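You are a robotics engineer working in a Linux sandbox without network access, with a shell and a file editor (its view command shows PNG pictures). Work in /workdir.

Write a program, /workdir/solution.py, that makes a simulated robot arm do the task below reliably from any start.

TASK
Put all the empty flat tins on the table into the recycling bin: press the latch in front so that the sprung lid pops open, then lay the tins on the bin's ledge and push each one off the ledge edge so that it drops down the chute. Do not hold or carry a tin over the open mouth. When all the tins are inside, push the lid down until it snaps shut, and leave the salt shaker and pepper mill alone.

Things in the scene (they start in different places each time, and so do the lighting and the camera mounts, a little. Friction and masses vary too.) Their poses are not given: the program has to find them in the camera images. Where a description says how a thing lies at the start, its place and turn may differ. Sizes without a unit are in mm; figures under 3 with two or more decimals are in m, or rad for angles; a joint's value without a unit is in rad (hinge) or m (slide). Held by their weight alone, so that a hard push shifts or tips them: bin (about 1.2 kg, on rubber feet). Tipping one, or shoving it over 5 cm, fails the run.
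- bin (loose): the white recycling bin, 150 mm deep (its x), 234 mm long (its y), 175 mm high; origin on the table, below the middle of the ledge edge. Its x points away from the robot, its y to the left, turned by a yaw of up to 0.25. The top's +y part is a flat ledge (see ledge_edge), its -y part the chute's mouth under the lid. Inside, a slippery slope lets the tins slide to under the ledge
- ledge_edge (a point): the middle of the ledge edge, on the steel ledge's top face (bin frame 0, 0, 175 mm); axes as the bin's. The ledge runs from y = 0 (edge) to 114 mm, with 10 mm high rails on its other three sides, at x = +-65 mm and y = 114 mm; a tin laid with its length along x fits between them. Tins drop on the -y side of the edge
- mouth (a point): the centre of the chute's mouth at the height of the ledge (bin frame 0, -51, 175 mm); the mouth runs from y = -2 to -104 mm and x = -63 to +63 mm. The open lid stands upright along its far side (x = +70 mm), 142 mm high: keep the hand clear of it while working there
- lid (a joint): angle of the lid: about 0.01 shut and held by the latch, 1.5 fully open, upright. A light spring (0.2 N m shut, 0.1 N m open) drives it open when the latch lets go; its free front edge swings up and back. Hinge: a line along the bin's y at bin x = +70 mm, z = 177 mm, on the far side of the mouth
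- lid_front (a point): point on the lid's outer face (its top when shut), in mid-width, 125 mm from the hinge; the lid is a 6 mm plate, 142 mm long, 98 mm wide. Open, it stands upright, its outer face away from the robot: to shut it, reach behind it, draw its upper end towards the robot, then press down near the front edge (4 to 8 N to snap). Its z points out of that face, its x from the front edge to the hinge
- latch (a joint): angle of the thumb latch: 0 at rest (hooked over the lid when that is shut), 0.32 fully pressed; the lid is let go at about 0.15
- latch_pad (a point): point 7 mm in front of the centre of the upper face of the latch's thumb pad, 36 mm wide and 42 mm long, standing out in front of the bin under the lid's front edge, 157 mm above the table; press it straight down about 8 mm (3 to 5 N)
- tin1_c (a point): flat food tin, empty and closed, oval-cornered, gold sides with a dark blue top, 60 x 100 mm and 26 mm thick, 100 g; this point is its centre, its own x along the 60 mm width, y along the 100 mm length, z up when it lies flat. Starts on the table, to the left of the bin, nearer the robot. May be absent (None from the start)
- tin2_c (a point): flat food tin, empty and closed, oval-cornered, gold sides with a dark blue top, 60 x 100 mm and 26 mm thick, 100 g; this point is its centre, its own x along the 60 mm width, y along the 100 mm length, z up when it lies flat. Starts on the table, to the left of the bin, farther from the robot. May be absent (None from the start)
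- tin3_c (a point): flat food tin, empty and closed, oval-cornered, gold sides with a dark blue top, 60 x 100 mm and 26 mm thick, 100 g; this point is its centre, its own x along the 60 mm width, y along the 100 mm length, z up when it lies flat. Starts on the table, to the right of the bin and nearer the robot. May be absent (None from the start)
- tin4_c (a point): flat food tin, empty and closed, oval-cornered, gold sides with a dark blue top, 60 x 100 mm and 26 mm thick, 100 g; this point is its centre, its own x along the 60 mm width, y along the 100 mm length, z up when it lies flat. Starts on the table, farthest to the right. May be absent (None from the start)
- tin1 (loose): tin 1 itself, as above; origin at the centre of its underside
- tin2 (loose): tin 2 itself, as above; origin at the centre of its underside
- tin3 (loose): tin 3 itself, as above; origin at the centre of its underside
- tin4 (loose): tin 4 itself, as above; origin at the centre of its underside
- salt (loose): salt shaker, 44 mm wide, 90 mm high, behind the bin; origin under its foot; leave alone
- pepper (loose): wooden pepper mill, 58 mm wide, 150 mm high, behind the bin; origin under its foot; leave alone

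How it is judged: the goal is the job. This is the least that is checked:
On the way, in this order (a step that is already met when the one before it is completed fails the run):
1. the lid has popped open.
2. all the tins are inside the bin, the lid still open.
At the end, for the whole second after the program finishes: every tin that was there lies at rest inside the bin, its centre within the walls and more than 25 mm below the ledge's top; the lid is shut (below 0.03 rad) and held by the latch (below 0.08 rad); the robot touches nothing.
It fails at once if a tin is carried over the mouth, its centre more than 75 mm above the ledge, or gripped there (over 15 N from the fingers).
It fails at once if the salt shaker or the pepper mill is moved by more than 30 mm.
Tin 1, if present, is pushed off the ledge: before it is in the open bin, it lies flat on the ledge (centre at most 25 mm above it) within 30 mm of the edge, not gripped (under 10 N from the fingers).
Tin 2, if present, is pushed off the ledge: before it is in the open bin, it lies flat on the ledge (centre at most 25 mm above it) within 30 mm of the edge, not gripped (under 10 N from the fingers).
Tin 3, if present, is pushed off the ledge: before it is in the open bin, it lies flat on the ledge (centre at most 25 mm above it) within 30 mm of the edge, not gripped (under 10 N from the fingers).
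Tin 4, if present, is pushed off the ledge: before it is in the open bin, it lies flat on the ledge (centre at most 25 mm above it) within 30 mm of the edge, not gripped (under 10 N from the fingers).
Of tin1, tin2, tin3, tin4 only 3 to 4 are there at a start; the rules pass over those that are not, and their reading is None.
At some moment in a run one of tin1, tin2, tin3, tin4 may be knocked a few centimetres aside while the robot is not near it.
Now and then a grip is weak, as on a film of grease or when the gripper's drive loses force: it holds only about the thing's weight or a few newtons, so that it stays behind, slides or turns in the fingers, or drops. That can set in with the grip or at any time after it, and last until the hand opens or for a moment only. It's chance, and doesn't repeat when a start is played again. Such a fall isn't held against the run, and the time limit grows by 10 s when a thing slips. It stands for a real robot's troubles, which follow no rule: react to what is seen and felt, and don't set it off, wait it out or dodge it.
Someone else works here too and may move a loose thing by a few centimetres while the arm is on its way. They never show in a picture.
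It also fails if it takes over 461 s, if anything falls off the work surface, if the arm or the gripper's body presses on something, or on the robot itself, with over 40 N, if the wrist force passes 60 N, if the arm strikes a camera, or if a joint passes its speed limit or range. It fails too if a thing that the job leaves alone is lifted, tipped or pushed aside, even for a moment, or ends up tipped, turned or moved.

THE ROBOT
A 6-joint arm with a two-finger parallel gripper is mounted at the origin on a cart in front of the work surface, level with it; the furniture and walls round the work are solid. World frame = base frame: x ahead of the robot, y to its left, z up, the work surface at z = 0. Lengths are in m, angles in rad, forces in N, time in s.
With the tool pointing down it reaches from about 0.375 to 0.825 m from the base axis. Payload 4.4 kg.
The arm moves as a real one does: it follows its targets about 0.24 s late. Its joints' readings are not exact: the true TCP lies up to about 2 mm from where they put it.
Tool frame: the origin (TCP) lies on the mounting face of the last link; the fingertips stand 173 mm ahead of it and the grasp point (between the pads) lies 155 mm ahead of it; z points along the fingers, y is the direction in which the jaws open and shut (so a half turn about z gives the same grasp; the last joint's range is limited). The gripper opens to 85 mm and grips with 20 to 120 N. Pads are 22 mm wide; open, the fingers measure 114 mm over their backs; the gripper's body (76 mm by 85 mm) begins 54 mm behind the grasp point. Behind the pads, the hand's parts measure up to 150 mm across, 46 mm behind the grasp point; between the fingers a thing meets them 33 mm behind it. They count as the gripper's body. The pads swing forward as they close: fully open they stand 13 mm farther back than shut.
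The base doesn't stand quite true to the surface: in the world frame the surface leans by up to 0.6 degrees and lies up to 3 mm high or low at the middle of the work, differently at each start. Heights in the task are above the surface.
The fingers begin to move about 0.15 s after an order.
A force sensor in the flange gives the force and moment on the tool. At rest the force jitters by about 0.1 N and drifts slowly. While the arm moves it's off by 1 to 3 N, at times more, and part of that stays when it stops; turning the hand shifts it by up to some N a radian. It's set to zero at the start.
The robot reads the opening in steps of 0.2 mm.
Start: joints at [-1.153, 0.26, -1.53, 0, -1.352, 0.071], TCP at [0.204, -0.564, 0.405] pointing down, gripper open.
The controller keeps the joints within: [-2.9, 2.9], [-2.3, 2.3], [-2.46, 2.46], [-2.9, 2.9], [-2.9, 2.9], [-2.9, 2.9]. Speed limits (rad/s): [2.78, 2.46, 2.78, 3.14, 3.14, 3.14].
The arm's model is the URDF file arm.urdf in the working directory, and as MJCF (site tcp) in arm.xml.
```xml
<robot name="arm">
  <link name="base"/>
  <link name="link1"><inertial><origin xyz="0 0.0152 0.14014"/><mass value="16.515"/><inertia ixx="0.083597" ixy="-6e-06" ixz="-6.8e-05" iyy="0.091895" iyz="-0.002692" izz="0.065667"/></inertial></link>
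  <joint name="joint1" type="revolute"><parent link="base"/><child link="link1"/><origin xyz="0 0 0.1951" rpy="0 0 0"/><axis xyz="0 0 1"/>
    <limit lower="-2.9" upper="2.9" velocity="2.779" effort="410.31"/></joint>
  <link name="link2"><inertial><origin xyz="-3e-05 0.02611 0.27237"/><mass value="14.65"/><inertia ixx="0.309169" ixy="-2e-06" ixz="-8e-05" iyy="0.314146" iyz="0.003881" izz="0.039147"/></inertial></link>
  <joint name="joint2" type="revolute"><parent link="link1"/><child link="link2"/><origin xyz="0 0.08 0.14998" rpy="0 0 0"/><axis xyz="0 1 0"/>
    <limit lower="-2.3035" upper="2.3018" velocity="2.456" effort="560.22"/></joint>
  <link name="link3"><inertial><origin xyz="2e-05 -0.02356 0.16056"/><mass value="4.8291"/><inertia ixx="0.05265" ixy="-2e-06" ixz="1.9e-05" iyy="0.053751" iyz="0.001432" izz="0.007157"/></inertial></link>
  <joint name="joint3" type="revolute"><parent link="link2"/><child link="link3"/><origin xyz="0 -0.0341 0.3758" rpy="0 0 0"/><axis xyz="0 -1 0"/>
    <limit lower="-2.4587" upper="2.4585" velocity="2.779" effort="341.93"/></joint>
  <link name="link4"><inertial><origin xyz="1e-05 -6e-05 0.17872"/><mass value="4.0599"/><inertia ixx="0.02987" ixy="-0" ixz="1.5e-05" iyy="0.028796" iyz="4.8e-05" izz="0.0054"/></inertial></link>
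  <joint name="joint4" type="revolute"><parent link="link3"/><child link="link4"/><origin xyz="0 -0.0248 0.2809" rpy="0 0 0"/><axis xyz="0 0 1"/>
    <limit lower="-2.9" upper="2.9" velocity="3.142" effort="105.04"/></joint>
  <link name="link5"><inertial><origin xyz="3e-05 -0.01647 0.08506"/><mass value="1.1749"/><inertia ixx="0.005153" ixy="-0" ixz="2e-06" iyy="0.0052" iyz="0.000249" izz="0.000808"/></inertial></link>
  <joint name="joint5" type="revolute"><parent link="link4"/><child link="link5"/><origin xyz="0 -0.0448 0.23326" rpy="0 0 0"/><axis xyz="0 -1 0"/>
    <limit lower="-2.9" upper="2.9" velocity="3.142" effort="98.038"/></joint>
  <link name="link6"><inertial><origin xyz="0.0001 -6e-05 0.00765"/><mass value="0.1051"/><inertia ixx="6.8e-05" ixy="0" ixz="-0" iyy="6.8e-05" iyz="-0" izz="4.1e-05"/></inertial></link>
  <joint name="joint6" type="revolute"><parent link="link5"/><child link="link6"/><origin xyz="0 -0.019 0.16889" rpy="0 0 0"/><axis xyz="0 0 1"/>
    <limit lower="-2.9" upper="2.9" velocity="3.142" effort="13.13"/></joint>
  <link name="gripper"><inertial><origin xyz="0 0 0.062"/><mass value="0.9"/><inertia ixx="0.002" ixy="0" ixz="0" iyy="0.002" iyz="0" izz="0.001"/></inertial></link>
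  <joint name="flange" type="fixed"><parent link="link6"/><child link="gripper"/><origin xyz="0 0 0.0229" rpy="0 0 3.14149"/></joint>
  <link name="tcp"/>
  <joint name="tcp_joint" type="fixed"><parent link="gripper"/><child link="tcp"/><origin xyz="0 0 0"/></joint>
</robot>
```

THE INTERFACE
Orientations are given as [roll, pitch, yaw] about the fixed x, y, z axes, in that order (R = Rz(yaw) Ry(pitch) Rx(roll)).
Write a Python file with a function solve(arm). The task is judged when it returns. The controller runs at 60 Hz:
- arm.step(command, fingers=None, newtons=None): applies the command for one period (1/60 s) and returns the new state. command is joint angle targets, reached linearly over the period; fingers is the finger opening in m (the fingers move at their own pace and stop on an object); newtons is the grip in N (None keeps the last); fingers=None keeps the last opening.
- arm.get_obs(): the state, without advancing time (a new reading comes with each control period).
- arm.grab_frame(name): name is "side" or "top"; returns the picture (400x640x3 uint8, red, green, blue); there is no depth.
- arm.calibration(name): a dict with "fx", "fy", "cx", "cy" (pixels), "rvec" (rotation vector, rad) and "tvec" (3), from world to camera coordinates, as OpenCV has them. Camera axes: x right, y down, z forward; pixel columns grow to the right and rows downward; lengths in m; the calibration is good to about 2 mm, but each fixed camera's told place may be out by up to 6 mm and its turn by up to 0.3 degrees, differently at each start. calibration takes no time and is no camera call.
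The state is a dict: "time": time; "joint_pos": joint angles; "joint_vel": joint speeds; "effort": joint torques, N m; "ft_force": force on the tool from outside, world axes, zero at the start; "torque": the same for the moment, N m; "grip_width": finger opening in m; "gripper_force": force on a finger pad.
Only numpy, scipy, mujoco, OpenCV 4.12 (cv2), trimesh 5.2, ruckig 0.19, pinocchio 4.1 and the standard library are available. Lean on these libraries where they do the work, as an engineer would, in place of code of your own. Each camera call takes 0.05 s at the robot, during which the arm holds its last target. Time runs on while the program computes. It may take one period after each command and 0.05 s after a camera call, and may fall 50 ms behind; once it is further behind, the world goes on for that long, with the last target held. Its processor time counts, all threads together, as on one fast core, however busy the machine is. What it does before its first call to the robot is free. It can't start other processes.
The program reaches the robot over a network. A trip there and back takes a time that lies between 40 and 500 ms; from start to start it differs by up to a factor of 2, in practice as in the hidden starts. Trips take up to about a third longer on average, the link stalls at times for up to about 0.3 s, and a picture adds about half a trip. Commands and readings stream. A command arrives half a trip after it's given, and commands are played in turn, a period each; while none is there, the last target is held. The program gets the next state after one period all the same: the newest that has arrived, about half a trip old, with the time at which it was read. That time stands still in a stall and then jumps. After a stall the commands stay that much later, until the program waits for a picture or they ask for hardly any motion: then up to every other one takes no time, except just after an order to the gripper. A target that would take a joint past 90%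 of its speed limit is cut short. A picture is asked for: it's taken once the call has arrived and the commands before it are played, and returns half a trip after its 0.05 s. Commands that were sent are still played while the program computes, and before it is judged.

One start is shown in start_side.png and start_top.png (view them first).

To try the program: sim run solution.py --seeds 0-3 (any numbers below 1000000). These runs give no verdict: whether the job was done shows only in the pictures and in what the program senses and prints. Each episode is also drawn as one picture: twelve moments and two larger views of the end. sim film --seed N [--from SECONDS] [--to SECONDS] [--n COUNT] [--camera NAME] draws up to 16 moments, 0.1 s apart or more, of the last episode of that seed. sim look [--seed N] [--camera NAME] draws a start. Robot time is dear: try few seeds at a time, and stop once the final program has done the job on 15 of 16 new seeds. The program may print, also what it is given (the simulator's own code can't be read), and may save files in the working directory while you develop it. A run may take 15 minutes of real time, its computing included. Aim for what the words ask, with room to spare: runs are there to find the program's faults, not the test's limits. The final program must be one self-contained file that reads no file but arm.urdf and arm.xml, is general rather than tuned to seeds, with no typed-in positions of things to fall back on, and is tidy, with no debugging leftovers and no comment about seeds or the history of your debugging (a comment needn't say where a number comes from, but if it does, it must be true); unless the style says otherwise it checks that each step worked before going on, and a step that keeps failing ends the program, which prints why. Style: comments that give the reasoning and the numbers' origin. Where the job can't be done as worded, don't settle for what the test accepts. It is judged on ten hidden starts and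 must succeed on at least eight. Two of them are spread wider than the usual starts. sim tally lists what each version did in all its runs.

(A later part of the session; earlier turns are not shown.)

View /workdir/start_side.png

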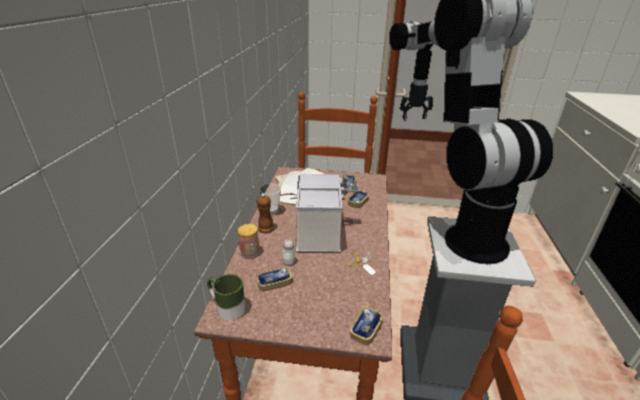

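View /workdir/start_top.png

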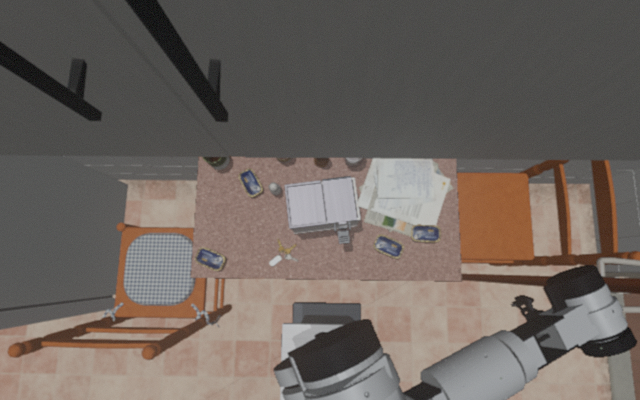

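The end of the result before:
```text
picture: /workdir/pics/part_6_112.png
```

View /workdir/pics/part_6_112.png

```bash
cd /workdir && sim run solution.py --seeds 115-118 2>&1 | tee f5.txt
```

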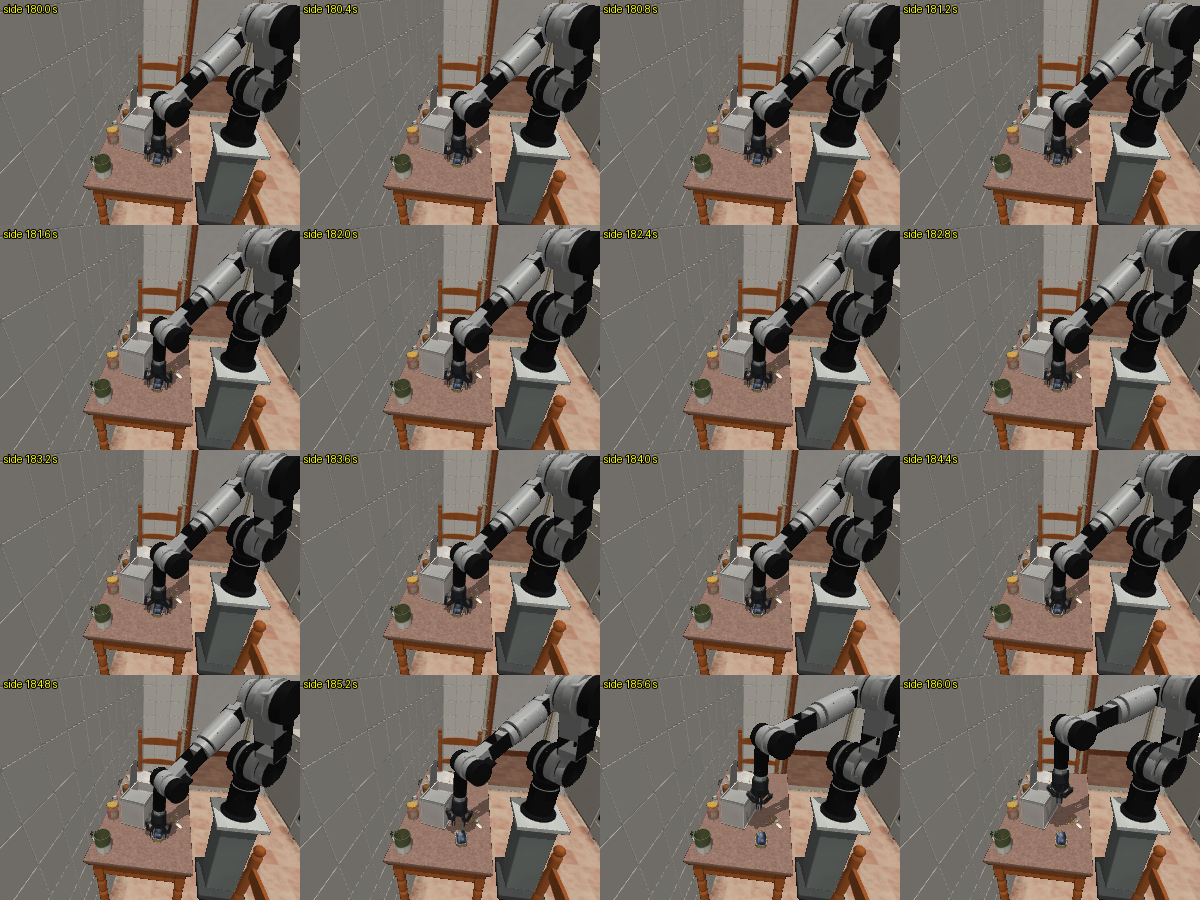

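```text
seed 115: ran (261.88 s, 4.03 s of it while the program computed)
  peaks (forces smoothed over 0.04 s; joint_speed as a share of its limit): {'wrist_N': 20.56, 'joint_speed': 0.43}; upsets: ['tin1 knocked at 34.2 s']
  printed:
      14.6 s  top camera: fingers seen 3 times
      14.6 s  side camera: fingers seen 2 times
      17.8 s  bin at [0.599 0.163 0.16 ], 3 tins
      41.6 s  the lid is open
      98.6 s  tins left: 2
     121.1 s  the tin slipped from the fingers
     125.4 s  tins left: 2
     179.0 s  tins left: 1
     235.3 s  tins left: 0
     259.6 s  the lid is shut
     259.6 s  done
seed 116: ran (325.36 s, 5.96 s of it while the program computed)
  peaks (forces smoothed over 0.04 s; joint_speed as a share of its limit): {'wrist_N': 27.47, 'joint_speed': 0.5}; upsets: ['tin3 knocked at 47.2 s']
  printed:
      13.8 s  top camera: fingers seen 3 times
      13.8 s  side camera: fingers seen 2 times
      17.0 s  bin at [0.561 0.083 0.224], 4 tins
      39.7 s  the lid is open
      93.6 s  tins left: 3
     147.1 s  tins left: 2
     160.5 s  a finger met something on the way down
     165.4 s  tins left: 2
     216.3 s  tins left: 1
     216.3 s  no room to grip a tin as it lies: pushing it clear
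     243.3 s  tins left: 1
     299.8 s  tins left: 0
     323.1 s  the lid is shut
     323.1 s  done
seed 117: ran (236.31 s, 3.3 s of it while the program computed)
  peaks (forces smoothed over 0.04 s; joint_speed as a share of its limit): {'wrist_N': 23.38, 'joint_speed': 0.43}; upsets: ['bin was moved 29 mm at 19.5 s', 'tin2 knocked at 49.7 s']
  printed:
      13.9 s  top camera: fingers seen 3 times
      13.9 s  side camera: fingers seen 2 times
      17.1 s  bin at [ 0.598  0.049 -0.072], 3 tins
      20.3 s  the bin was moved
      50.1 s  the lid is open
     105.4 s  tins left: 2
     158.2 s  tins left: 1
     210.4 s  tins left: 0
     234.0 s  the lid is shut
     234.0 s  done
seed 118: ran (354.97 s, 5.24 s of it while the program computed)
  peaks (forces smoothed over 0.04 s; joint_speed as a share of its limit): {'wrist_N': 22.22, 'joint_speed': 0.43}; upsets: ['tin2 knocked at 23.5 s', 'tin1 was moved 15 mm at 163.9 s']
  printed:
      16.0 s  top camera: fingers seen 3 times
      16.0 s  side camera: fingers seen 2 times
      19.4 s  bin at [ 0.613  0.081 -0.144], 4 tins
      45.5 s  the lid is open
     101.9 s  tins left: 3
     158.8 s  tins left: 2
     158.8 s  no room to grip a tin as it lies: pushing it clear
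     185.4 s  tins left: 2
     244.0 s  tins left: 1
     264.7 s  the tin slipped from the fingers
     269.8 s  tins left: 1
     327.2 s  tins left: 0
     352.4 s  the lid is shut
     352.4 s  done
seed 115 drawn, picture: /workdir/pics/film_45_115.png
seed 116 drawn, picture: /workdir/pics/film_45_116.png
seed 117 drawn, picture: /workdir/pics/film_45_117.png
seed 118 drawn, picture: /workdir/pics/film_45_118.png
4 run
```

View /workdir/pics/film_45_115.png

View /workdir/pics/film_45_116.png

View /workdir/pics/film_45_117.png

View /workdir/pics/film_45_118.png

```bash
cd /workdir && sim tally | tail -3; sim film --seed 116 --from 148 --to 165 --n 16 --camera top
```

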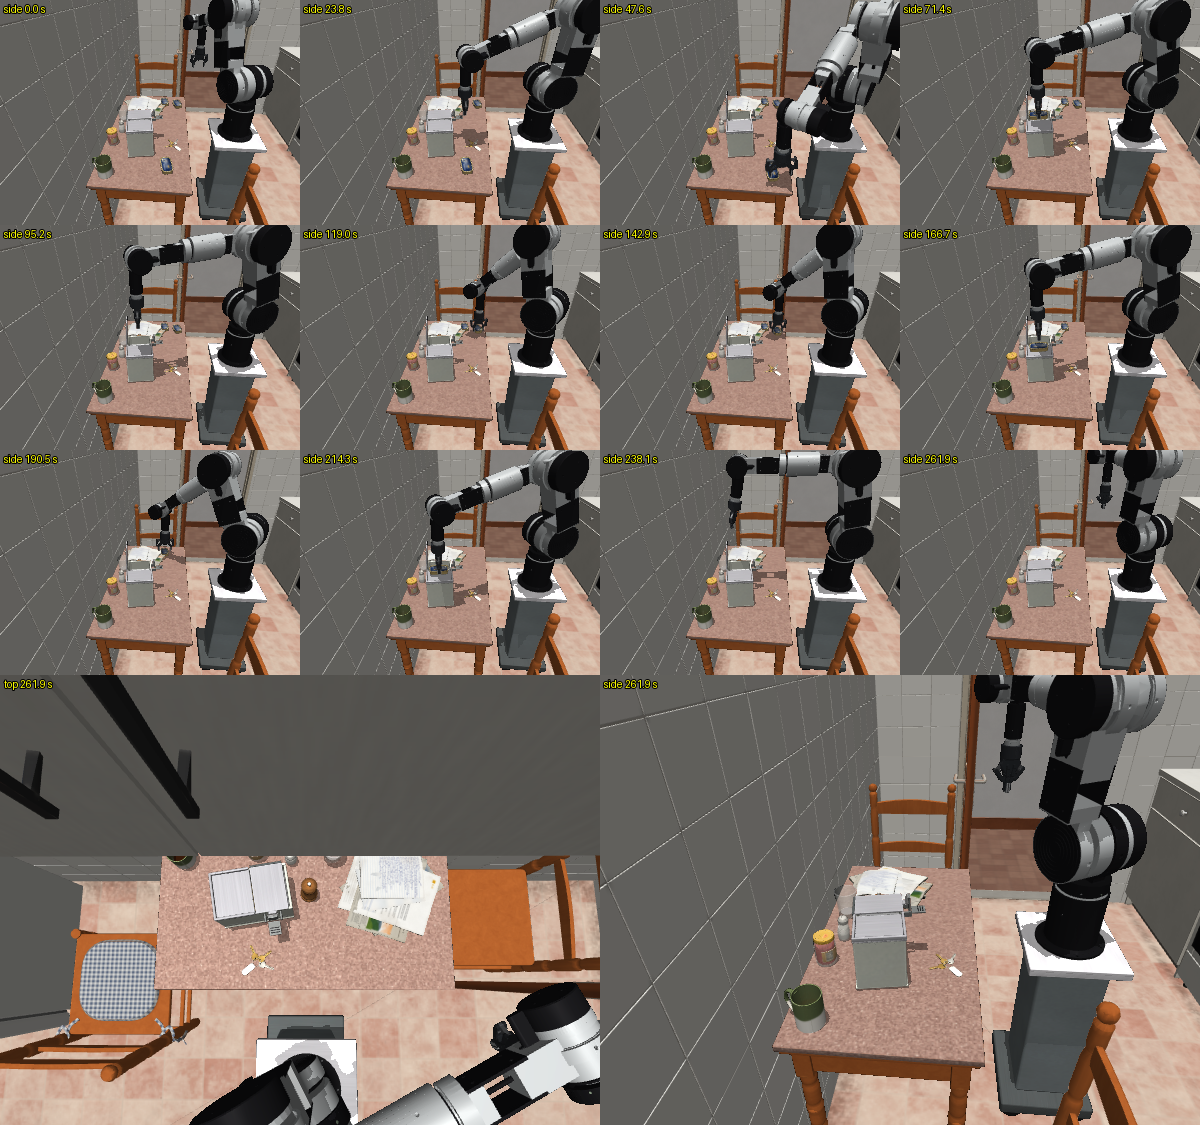

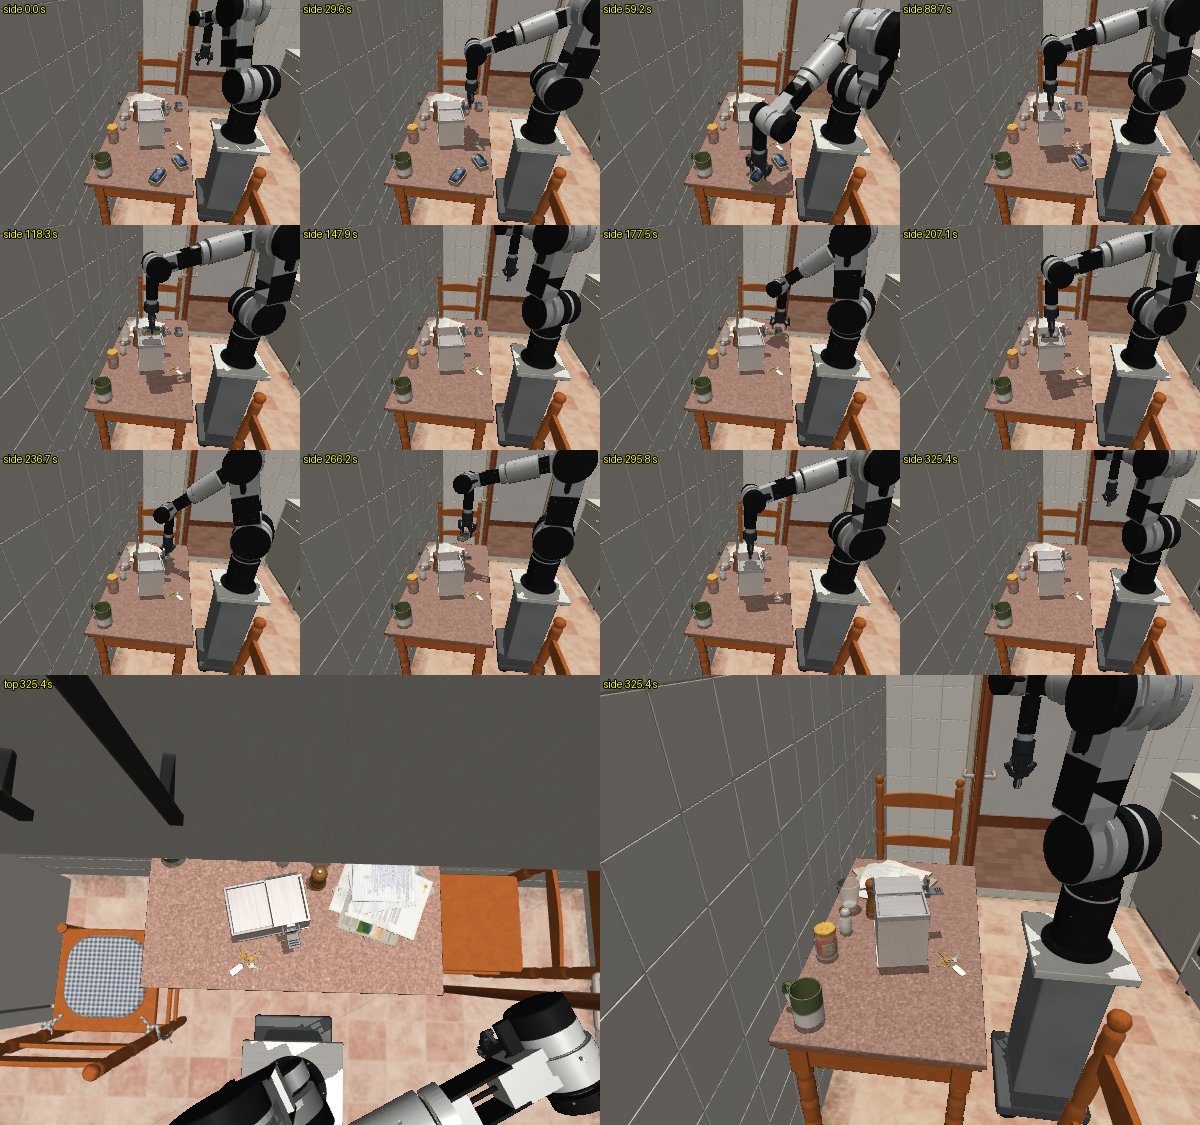

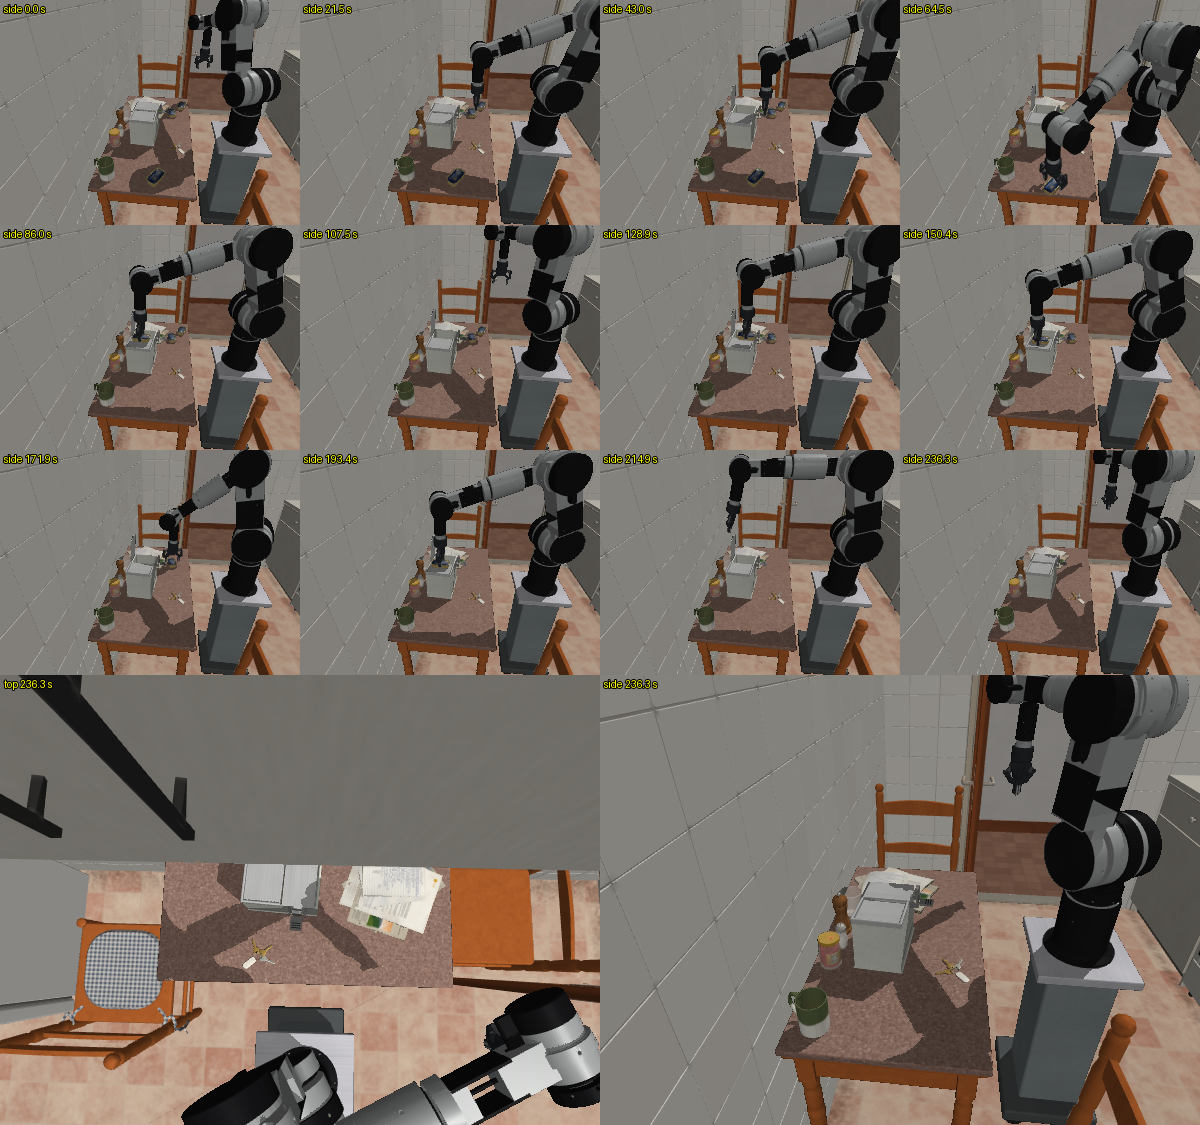

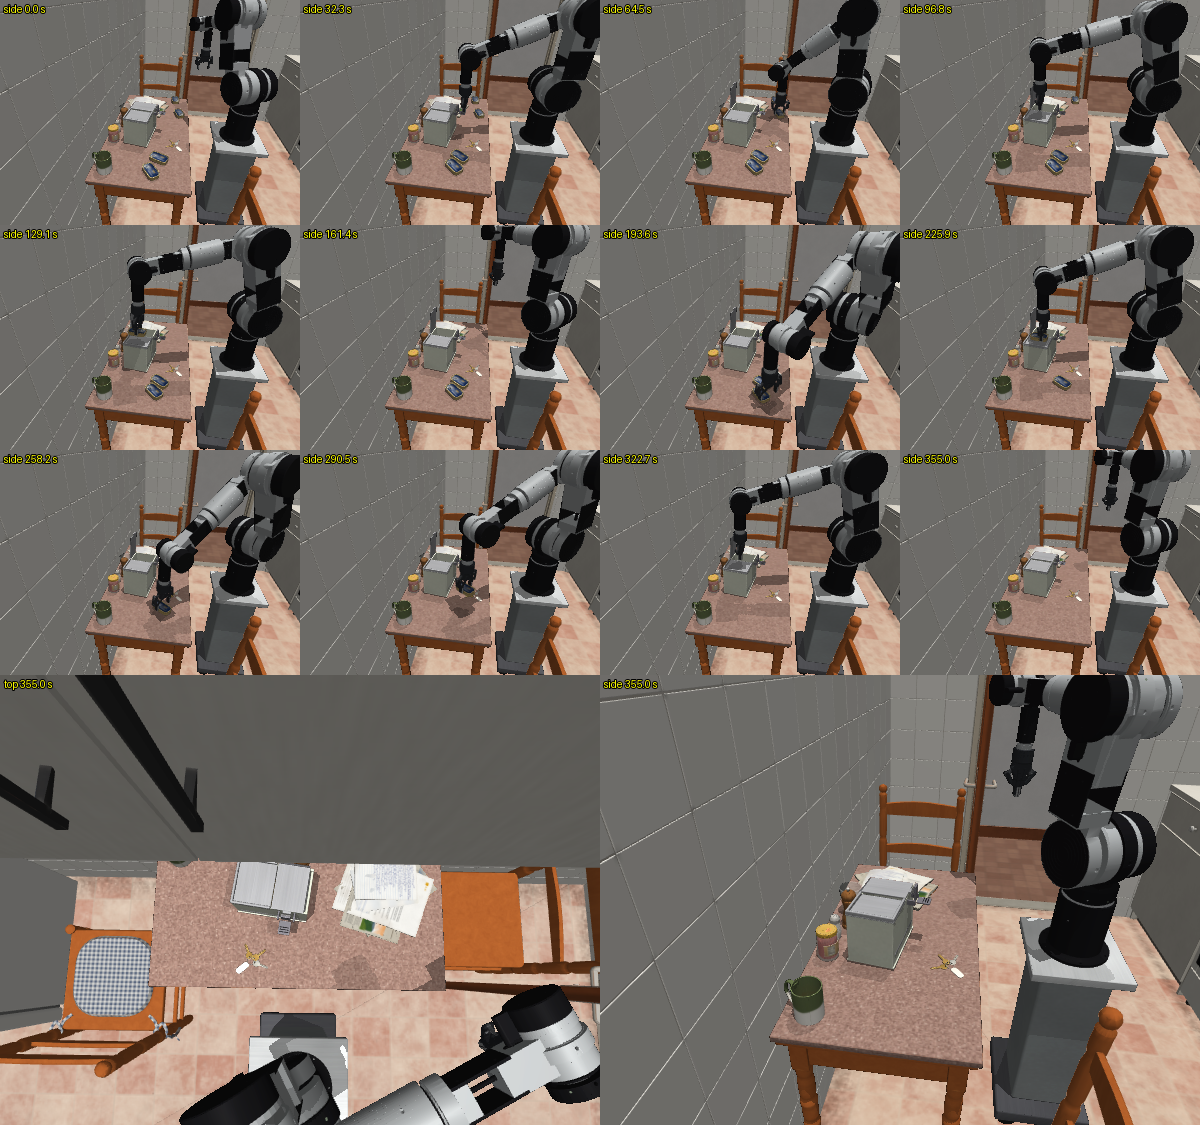

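```text
version 12, solution.py: 4 runs, on seeds 100-103; peak wrist force 27 N, highest fall 80 mm, largest shift of a thing to be left alone 0 mm
version 13, solution.py: 8 runs, on seeds 104-111; peak wrist force 25 N, highest fall 81 mm, largest shift of a thing to be left alone 0 mm
version 14, solution.py as it stands: 8 runs, on seeds 103,112-118; peak wrist force 28 N, highest fall 82 mm, largest shift of a thing to be left alone 0 mm
picture: /workdir/pics/part_7_116.png
```

View /workdir/pics/part_7_116.png

```bash
cd /workdir && sim run solution.py --seeds 119-122 2>&1 | tee f6.txt
```

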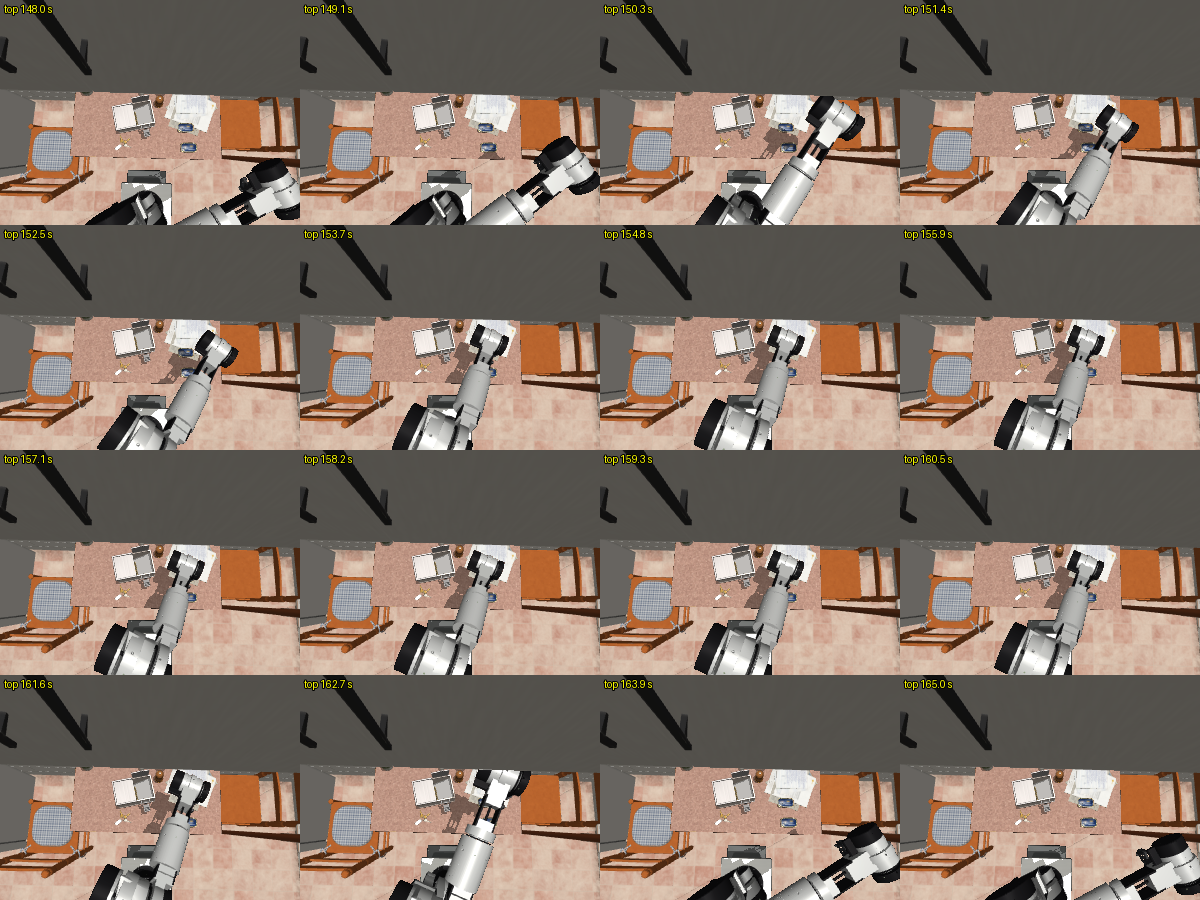

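```text
seed 119: ran (237.99 s, 2.87 s of it while the program computed)
  peaks (forces smoothed over 0.04 s; joint_speed as a share of its limit): {'wrist_N': 22.87, 'joint_speed': 0.43}; upsets: ['tin2 knocked at 39.0 s']
  printed:
      15.1 s  top camera: fingers seen 3 times
      15.1 s  side camera: fingers seen 2 times
      18.4 s  bin at [ 0.618  0.034 -0.176], 3 tins
      43.5 s  the lid is open
      98.8 s  tins left: 2
     155.3 s  tins left: 1
     211.1 s  tins left: 0
     235.4 s  the lid is shut
     235.4 s  done
seed 120: ran (236.38 s, 2.92 s of it while the program computed)
  peaks (forces smoothed over 0.04 s; joint_speed as a share of its limit): {'wrist_N': 23.44, 'joint_speed': 0.43}
  printed:
      14.2 s  top camera: fingers seen 3 times
      14.2 s  side camera: fingers seen 2 times
      17.4 s  bin at [0.575 0.065 0.072], 3 tins
      44.1 s  the lid is open
      98.5 s  tins left: 2
     155.1 s  tins left: 1
     210.2 s  tins left: 0
     234.1 s  the lid is shut
     234.1 s  done
seed 121: ran (262.47 s, 4.13 s of it while the program computed)
  peaks (forces smoothed over 0.04 s; joint_speed as a share of its limit): {'wrist_N': 25.0, 'joint_speed': 0.43}; upsets: ['bin was moved 15 mm at 29.0 s', 'tin3 knocked at 58.5 s']
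  printed:
      14.8 s  top camera: fingers seen 3 times
      14.8 s  side camera: fingers seen 2 times
      18.1 s  bin at [0.558 0.029 0.04 ], 3 tins
      38.5 s  the bin was moved
      43.6 s  the lid is open
     100.3 s  tins left: 2
     119.6 s  the tin slipped from the fingers
     123.9 s  tins left: 2
     180.0 s  tins left: 1
     236.6 s  tins left: 0
     260.2 s  the lid is shut
     260.2 s  done
seed 122: ran (350.56 s, 5.57 s of it while the program computed)
  peaks (forces smoothed over 0.04 s; joint_speed as a share of its limit): {'wrist_N': 26.72, 'joint_speed': 0.58}; upsets: ['tin4 knocked at 37.7 s', 'tin1 was moved 25 mm at 127.9 s']
  printed:
      14.3 s  top camera: fingers seen 3 times
      14.3 s  side camera: fingers seen 2 times
      17.5 s  bin at [ 0.582  0.013 -0.144], 4 tins
      41.3 s  the lid is open
      62.2 s  the tin slipped from the fingers
      66.7 s  tins left: 4
     123.0 s  tins left: 3
     129.1 s  the tin was moved
     135.1 s  tins left: 3
     188.9 s  tins left: 2
     243.8 s  tins left: 1
     265.9 s  the tin slipped from the fingers
     269.9 s  tins left: 1
     324.9 s  tins left: 0
     348.3 s  the lid is shut
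     348.3 s  done
seed 119 drawn, picture: /workdir/pics/film_49_119.png
seed 120 drawn, picture: /workdir/pics/film_49_120.png
seed 121 drawn, picture: /workdir/pics/film_49_121.png
seed 122 drawn, picture: /workdir/pics/film_49_122.png
4 run
```

View /workdir/pics/film_49_119.png

View /workdir/pics/film_49_120.png

View /workdir/pics/film_49_121.png

View /workdir/pics/film_49_122.png

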